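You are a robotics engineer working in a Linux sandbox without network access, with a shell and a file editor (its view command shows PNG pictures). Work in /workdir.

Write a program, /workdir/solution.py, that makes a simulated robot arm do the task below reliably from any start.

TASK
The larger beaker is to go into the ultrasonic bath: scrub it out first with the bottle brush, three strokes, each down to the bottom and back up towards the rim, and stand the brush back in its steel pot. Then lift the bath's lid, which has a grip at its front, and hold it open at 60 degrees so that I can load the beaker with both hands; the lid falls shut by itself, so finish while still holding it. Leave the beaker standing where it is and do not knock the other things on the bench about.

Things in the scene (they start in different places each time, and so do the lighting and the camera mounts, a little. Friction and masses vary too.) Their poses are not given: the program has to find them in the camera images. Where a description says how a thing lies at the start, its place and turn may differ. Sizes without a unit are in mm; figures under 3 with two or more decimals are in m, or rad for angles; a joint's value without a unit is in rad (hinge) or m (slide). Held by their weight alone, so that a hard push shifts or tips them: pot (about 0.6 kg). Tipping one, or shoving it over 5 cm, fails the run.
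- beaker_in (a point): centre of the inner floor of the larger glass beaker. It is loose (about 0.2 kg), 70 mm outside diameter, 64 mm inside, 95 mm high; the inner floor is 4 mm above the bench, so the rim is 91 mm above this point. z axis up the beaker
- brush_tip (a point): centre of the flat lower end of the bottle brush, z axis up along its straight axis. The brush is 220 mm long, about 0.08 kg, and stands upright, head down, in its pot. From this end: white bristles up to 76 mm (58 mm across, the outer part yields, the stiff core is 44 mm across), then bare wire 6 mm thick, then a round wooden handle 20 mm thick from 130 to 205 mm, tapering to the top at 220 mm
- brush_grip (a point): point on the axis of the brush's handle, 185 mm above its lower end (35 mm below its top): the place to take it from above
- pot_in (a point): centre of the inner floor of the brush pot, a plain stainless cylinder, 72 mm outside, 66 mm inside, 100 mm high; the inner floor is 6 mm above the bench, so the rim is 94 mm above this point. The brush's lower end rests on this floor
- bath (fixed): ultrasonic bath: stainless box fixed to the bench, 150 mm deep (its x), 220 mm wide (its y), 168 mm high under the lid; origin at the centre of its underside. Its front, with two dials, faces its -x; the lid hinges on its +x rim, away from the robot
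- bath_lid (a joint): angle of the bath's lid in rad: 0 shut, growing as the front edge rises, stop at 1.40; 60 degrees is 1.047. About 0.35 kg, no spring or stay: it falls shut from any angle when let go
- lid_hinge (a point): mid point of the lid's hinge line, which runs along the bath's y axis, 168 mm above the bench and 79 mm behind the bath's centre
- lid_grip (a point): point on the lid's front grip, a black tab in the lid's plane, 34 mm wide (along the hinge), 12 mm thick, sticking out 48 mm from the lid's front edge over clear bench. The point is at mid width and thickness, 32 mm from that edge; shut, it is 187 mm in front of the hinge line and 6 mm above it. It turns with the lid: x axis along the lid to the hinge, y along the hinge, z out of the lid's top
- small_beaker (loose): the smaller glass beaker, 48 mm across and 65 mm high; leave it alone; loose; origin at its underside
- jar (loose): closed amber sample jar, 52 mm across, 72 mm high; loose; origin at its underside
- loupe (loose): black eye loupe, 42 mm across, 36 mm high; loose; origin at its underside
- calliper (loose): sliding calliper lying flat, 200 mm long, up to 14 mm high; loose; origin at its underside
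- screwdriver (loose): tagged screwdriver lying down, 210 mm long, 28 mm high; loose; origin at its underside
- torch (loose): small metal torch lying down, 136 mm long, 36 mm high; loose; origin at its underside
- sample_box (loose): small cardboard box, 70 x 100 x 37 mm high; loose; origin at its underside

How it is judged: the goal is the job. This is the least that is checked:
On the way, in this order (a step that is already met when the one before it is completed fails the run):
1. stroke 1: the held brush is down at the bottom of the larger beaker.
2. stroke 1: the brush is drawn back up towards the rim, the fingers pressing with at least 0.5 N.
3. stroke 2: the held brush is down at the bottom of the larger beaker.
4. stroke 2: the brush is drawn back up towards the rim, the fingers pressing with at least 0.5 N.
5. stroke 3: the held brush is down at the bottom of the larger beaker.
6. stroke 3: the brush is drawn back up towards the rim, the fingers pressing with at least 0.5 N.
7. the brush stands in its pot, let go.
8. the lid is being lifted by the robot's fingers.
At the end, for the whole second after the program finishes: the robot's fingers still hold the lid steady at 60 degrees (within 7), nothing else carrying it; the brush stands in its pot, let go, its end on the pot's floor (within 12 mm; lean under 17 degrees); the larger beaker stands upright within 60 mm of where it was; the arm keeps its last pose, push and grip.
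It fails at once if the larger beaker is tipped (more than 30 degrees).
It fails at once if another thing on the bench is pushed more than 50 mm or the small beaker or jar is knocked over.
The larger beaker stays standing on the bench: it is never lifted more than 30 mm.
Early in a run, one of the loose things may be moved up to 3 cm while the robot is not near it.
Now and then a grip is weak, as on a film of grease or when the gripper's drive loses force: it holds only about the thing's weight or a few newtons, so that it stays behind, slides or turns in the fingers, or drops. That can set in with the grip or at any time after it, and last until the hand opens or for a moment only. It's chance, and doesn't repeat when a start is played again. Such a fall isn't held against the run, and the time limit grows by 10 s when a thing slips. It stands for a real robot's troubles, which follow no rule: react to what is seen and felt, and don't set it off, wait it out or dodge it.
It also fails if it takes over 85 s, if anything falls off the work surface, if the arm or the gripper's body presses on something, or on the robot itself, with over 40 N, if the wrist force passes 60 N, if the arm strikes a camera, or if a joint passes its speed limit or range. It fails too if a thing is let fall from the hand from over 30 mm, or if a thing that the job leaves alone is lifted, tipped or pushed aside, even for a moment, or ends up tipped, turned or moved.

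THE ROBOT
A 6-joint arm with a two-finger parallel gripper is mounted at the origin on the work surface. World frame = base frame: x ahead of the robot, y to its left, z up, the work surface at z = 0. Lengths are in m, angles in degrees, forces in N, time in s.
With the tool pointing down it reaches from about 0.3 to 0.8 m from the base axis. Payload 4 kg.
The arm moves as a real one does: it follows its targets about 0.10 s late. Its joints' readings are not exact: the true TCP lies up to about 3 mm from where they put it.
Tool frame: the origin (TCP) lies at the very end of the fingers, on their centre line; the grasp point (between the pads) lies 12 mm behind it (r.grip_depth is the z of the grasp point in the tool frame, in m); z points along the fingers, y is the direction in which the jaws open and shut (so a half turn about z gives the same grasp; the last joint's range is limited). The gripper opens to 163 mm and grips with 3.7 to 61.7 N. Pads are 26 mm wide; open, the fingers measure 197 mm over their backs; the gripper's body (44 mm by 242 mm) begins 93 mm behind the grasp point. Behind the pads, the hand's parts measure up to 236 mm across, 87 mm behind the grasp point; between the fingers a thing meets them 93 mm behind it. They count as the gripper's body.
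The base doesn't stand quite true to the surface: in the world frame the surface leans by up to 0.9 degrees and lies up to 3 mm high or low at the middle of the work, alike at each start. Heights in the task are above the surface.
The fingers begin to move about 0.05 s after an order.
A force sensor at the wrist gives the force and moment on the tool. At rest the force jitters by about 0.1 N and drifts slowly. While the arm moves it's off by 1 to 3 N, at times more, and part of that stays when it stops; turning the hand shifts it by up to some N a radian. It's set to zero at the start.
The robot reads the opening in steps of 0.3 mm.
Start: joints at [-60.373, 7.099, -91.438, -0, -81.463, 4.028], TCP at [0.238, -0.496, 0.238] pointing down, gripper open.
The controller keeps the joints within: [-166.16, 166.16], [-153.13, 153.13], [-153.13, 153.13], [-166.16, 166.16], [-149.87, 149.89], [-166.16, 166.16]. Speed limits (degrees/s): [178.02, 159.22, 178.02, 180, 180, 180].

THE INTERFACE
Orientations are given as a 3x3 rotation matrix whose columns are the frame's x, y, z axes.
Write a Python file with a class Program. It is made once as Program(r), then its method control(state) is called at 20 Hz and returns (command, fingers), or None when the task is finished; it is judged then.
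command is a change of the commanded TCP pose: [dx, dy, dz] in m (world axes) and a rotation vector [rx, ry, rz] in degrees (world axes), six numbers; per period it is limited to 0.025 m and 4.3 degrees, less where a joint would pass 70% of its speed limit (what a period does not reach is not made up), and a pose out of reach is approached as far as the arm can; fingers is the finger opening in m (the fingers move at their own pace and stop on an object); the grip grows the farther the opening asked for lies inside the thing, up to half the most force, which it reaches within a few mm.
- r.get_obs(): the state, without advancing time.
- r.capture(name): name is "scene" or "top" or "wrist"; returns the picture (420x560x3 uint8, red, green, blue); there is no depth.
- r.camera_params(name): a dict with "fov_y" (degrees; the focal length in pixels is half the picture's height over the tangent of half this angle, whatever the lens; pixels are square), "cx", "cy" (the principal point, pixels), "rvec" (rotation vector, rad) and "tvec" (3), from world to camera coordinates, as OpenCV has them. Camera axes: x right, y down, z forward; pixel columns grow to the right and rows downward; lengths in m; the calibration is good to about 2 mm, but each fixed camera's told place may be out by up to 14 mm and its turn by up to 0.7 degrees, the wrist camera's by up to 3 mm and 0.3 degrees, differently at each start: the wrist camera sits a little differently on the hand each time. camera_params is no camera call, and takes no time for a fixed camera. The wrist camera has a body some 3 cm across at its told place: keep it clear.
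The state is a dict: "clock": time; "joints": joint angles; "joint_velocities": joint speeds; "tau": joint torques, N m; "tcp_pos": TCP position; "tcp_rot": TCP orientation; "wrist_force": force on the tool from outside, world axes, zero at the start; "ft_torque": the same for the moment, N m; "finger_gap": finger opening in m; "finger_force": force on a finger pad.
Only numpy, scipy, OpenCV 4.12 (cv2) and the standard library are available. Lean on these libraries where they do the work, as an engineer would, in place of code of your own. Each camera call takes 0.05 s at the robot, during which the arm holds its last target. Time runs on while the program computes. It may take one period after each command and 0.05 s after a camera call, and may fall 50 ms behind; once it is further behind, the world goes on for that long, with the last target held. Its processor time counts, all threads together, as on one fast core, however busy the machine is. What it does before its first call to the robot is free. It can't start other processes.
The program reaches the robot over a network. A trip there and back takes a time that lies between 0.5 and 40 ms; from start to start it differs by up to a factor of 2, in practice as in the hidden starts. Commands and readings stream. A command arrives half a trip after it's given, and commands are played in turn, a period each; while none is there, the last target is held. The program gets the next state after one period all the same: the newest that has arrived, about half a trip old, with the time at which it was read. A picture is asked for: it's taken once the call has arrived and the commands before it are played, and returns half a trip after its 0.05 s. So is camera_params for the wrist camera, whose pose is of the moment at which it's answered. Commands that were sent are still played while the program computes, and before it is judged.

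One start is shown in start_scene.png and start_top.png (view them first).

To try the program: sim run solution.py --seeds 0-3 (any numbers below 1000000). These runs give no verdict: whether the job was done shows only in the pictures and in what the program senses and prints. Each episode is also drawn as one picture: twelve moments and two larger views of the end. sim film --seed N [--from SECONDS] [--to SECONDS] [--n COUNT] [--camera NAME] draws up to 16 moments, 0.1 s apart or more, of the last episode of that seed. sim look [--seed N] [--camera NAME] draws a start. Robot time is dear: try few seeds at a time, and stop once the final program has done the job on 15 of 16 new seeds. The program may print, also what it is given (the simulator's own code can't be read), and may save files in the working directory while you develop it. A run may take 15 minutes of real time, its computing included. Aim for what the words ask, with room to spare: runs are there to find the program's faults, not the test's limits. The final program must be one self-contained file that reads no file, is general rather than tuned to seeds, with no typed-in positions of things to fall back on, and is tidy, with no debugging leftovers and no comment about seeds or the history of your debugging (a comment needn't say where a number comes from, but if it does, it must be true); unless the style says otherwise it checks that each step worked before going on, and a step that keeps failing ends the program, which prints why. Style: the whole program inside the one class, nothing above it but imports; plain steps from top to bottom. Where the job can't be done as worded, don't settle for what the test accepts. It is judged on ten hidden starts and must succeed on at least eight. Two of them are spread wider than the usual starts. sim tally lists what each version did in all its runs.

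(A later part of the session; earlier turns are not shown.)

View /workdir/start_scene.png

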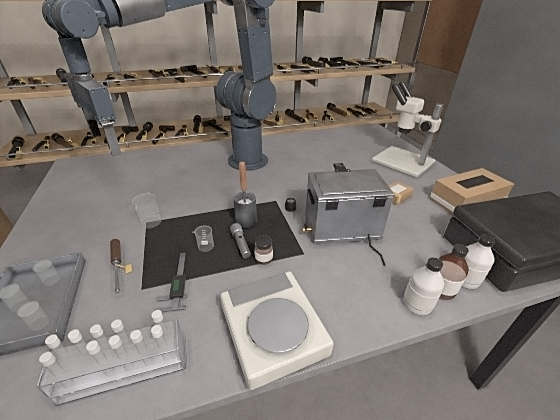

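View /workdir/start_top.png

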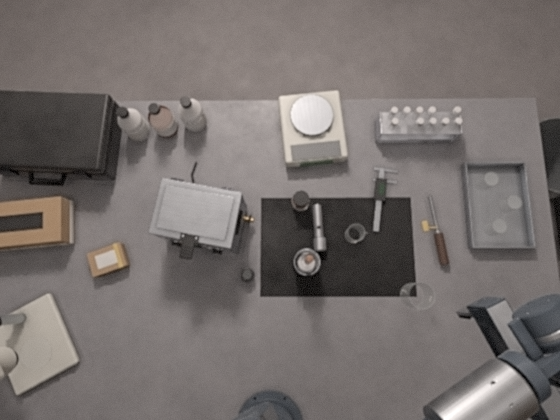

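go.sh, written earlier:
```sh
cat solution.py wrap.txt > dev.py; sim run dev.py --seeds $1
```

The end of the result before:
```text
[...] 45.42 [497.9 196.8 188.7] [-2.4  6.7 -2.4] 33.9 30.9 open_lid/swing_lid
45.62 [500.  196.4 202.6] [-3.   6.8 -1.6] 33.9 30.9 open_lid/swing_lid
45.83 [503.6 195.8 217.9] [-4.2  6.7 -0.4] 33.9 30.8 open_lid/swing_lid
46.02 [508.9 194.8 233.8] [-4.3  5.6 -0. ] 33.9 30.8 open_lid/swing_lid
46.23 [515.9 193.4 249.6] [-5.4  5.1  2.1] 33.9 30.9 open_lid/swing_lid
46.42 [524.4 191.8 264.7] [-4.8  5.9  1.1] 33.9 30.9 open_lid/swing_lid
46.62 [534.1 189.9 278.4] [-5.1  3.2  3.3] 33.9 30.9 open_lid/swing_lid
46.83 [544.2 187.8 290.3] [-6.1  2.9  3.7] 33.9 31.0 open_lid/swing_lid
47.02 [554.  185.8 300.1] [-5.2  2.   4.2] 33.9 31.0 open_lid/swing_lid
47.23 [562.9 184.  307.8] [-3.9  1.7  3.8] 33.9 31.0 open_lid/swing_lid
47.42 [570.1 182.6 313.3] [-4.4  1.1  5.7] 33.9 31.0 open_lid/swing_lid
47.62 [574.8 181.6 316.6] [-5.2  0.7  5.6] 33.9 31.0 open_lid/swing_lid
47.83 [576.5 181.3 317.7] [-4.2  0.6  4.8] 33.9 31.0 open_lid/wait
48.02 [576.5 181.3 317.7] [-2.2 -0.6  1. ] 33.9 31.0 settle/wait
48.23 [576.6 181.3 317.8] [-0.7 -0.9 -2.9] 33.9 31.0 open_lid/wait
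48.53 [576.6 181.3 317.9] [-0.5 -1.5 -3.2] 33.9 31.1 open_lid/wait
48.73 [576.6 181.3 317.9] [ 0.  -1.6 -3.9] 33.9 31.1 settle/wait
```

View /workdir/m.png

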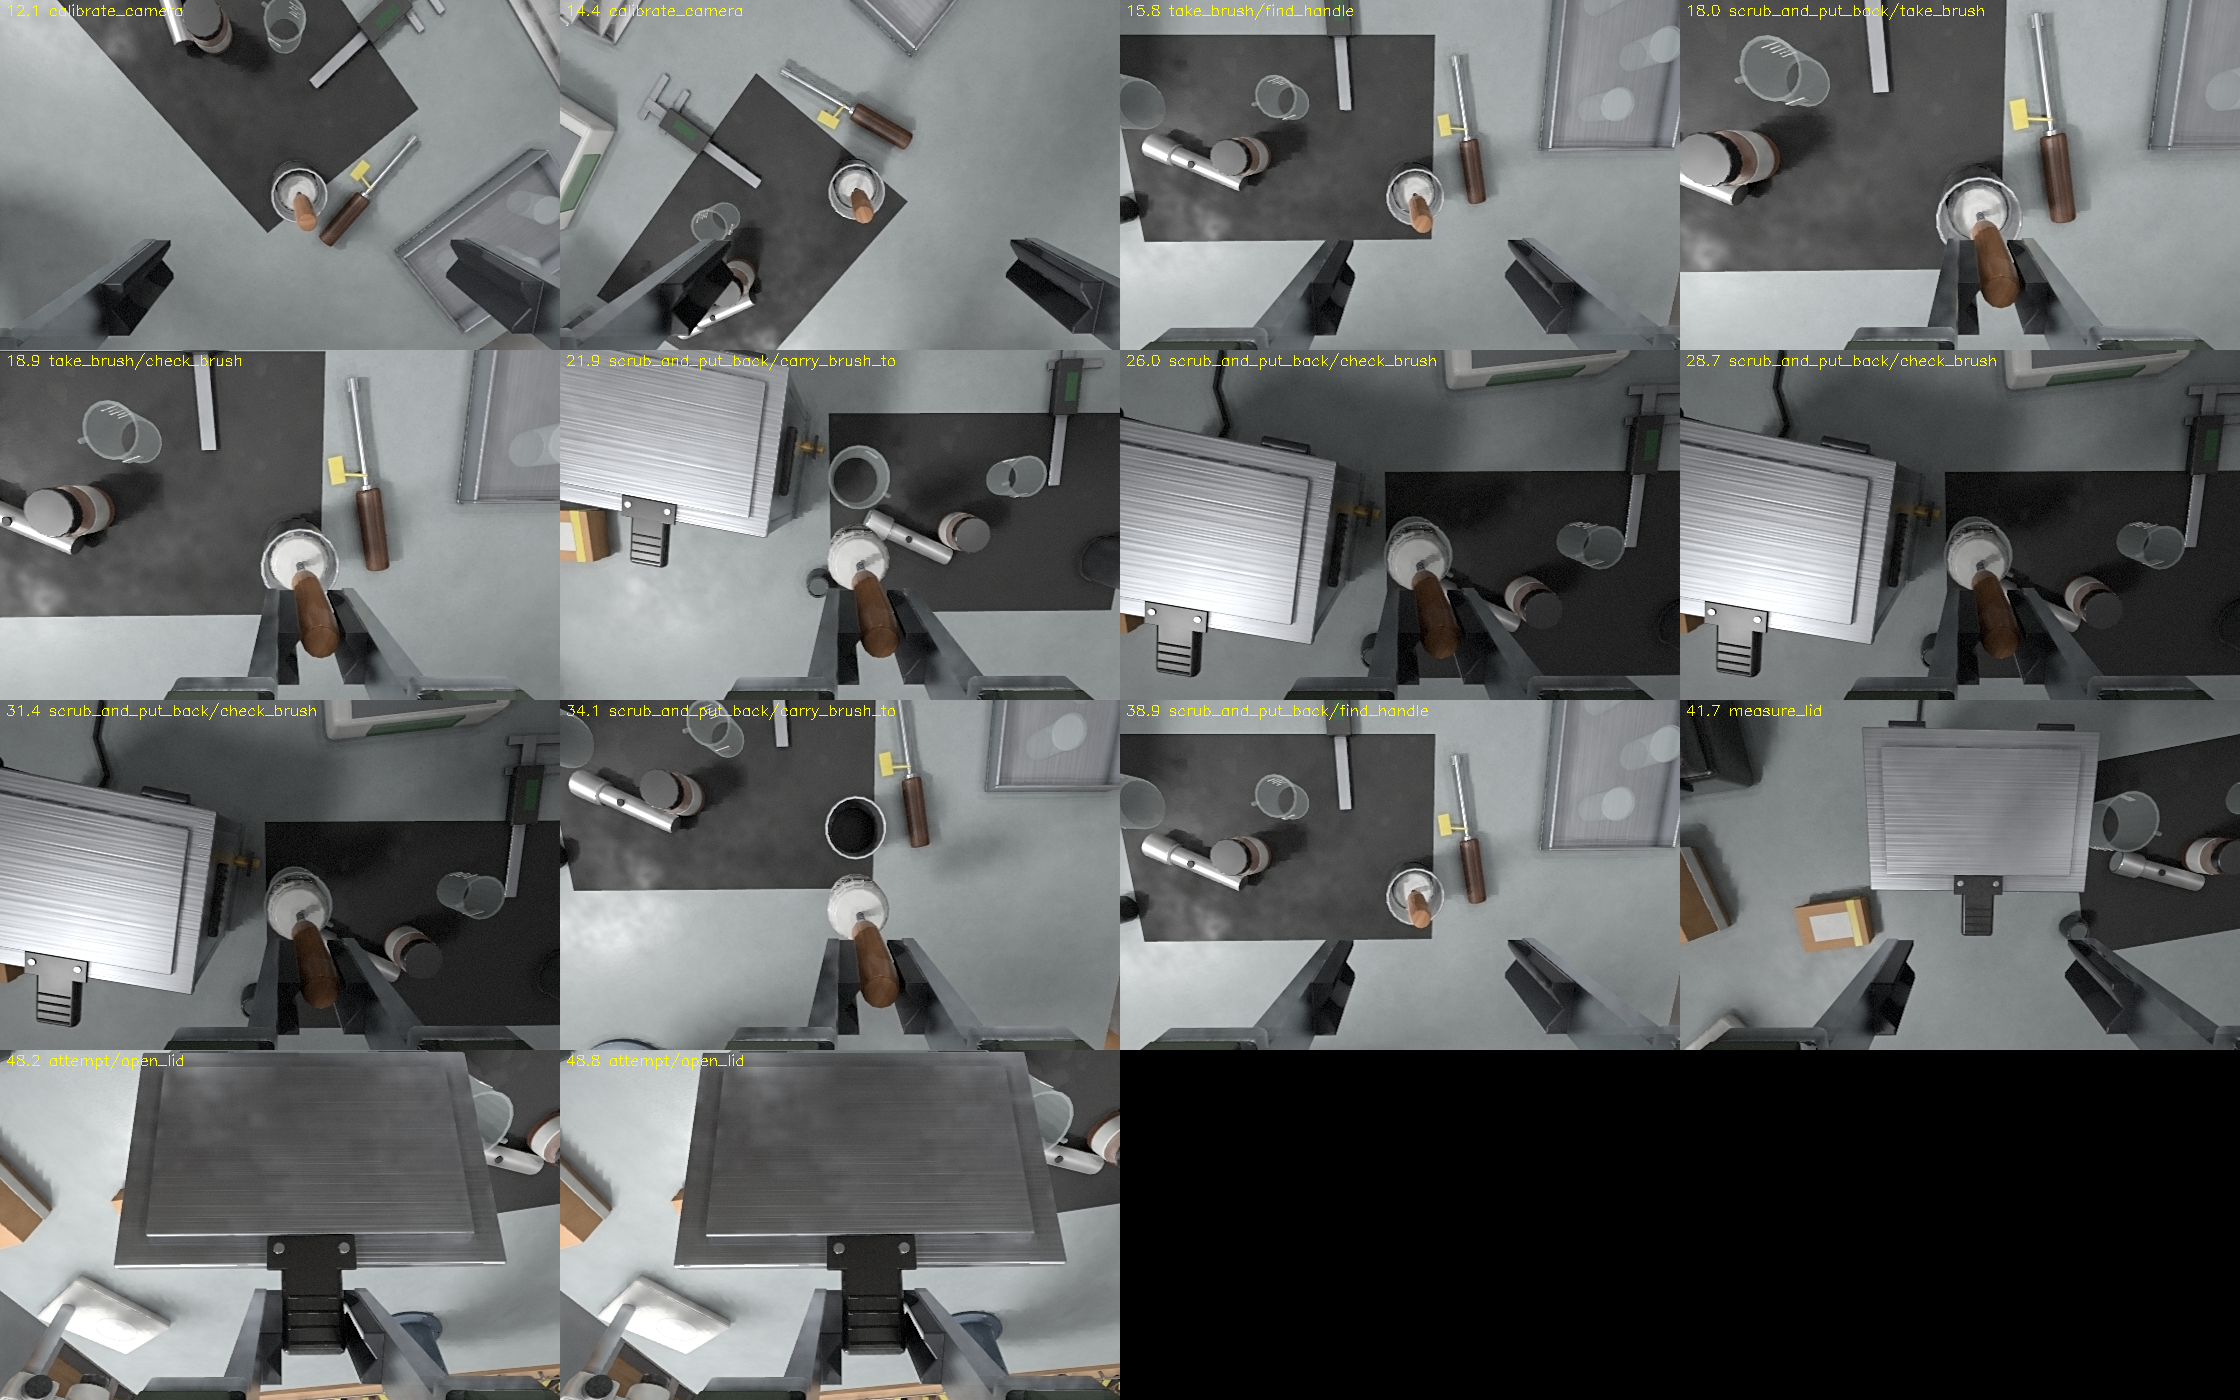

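```bash
cd /workdir; sh go.sh 1-5
```

```text
seed 1: ran (41.98 s, 1.05 s of it while the program computed)
  peaks (forces smoothed over 0.04 s; joint_speed as a share of its limit): {'wrist_N': 27.23, 'joint_speed': 0.4}
  printed:
    25.1 s: the brush slid -20 mm in the fingers
    Stopped: the brush sticks in the pot
    1.3764 8.1 sc [0.65 0.57 0.28]; 8.1 sc [0.62 0.54 0.27]; 8.1 lid0 0.77 [0.474 0.238 0.174] 10.0; 11.8 sc [0.76]; 11.8 pot [ 0.4016 -0.2538] d [-2.4 -3.3]; 14.1 sc [0.79 0.23 0.21]; 14.1 pot [ 0.405  -0.2512] d [ 1.  -0.7]; 15.5 handle [-7.3 -2.7]; 17.7 end 33.5; 18.5 end 37.0; 20.6 sc [0.85 0.37 0.19]; 20.6 beaker [ 0.4033 -0.1315] d [ 0.8 -1. ]; 25.1 end 14.0; 26.2 handle [  8.6 -20.4]; 28.4 end 1.0; 29.5 end 0.0; 32.0 end 0.0; 34.7 end 0.0; 37.4 end 0.0; 39.1 sc [0.97 0.19 0.18]; 39.1 pot [ 0.4039 -0.2533] d [-0.5  0.6]
    shift [0.0017 0.0022 0.    ] tab [0.474 0.238 0.174] 10.0 0 dhinge 0 err [ 0.0012 -0.0005 -0.005 ]
seed 2: ran (47.07 s, 1.25 s of it while the program computed)
  peaks (forces smoothed over 0.04 s; joint_speed as a share of its limit): {'wrist_N': 14.78, 'joint_speed': 0.4}
  printed:
    Done: holding the lid at 62 degrees
    1.3925 8.1 sc [0.81 0.71 0.34]; 8.1 sc [0.78 0.67 0.35]; 8.1 lid0 0.79 [0.458 0.2   0.174] -10.0; 11.6 sc [0.79 0.2  0.18]; 11.6 pot [ 0.5509 -0.2221] d [ 2.9 -1.6]; 13.9 sc [0.76 0.24 0.22]; 13.9 pot [ 0.5498 -0.2186] d [1.8 1.9]; 15.3 handle [-4.  -1.7]; 17.5 end 47.0; 18.3 end 48.5; 20.7 sc [0.87 0.31 0.25]; 20.7 beaker [ 0.4369 -0.1282] d [2.9 0.8]; 25.1 end 47.5; 27.8 end 47.0; 30.5 end 47.5; 32.1 sc [0.98 0.36 0.26]; 32.1 pot [ 0.5514 -0.2197] d [-0.4  0.2]; 36.6 handle [ 0.6 -0.8]; 45.1 lid 61.5; 45.6 lid 61.5
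    shift [ 0.0023 -0.0007  0.    ] tab [0.4601 0.1996 0.1739] -9.274965222971153 25 dhinge [0.     0.0003 0.0005] err [ 0.0003 -0.0013  0.0007]
seed 3: ran (46.51 s, 1.31 s of it while the program computed)
  peaks (forces smoothed over 0.04 s; joint_speed as a share of its limit): {'wrist_N': 13.51, 'joint_speed': 0.42}
  printed:
    Done: holding the lid at 61 degrees
    1.3953 8.1 sc [0.77 0.72 0.31]; 8.1 sc [0.72 0.67 0.3 ]; 8.1 lid0 0.68 [0.444 0.174 0.174] 2.0; 11.7 sc [0.81 0.22 0.2 ]; 11.7 pot [ 0.4399 -0.2458] d [ 1.4 -1.3]; 14.0 sc [0.82 0.25 0.22]; 14.0 pot [ 0.4406 -0.245 ] d [ 2.1 -0.5]; 15.4 handle [-7.3 -3.3]; 17.6 end 52.5; 18.5 end 47.0; 20.7 sc [0.86 0.44 0.25]; 20.7 beaker [ 0.4641 -0.0852] d [1.6 0.3]; 24.5 end 49.5; 27.2 end 49.5; 29.9 end 49.5; 31.7 sc [0.98 0.4  0.29]; 31.7 pot [ 0.4404 -0.2452] d [-0.2  0.5]; 36.0 handle [ 1.4 -0.8]; 44.5 lid 61.5; 45.1 lid 61.0
    shift [0.0005 0.0005 0.    ] tab [0.4467 0.1718 0.1754] 1.9325480715004641 25 dhinge [ 0.0005  0.0002 -0.0001] err [ 0.0008 -0.001  -0.    ]
seed 4: ran (48.13 s, 1.38 s of it while the program computed)
  peaks (forces smoothed over 0.04 s; joint_speed as a share of its limit): {'wrist_N': 15.62, 'joint_speed': 0.43}
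  printed:
    Done: holding the lid at 62 degrees
    1.3997 8.1 sc [0.73 0.65 0.3 ]; 8.1 sc [0.68 0.66 0.31]; 8.1 lid0 0.77 [0.506 0.224 0.174] -10.0; 11.2 sc [0.77 0.33 0.29]; 11.2 pot [ 0.5513 -0.1197] d [ 0.3 -1.2]; 13.5 sc [0.81 0.31 0.21]; 13.5 pot [ 0.5519 -0.1204] d [ 0.9 -1.9]; 14.9 handle [-6.9 -2.6]; 17.1 end 0.0; 18.0 end 0.0; 20.3 sc [0.88 0.34 0.25]; 20.3 beaker [ 0.4466 -0.0621] d [-0.9 -0.6]; 25.3 end 2.0; 28.0 end 0.0; 30.7 end 0.5; 32.3 sc [0.93 0.3  0.23]; 32.3 pot [ 0.5507 -0.1197] d [-0.6  0.6]; 37.6 handle [ 0.2 -3.4]; 46.2 lid 62.5; 46.7 lid 62.5
    shift [-0.0005  0.0004  0.    ] tab [0.5069 0.2235 0.1704] -9.278395389154507 36 dhinge [-0.0023  0.0005  0.0021] err [ 0.0014 -0.0015  0.0026]
seed 5: stopped at 27.13 s: the force at the wrist passed 60 N (27.13 s, 1.0 s of it while the program computed)
  peaks (forces smoothed over 0.04 s; joint_speed as a share of its limit): {'wrist_N': 61.78, 'joint_speed': 0.4}
  printed:
    25.1 s: the brush slid 16 mm in the fingers
seed 1 drawn, picture: /workdir/pics/film_11_1.png
seed 2 drawn, picture: /workdir/pics/film_11_2.png
seed 3 drawn, picture: /workdir/pics/film_11_3.png
seed 4 drawn, picture: /workdir/pics/film_11_4.png
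seed 5 drawn, picture: /workdir/pics/film_11_5.png
5 run
```

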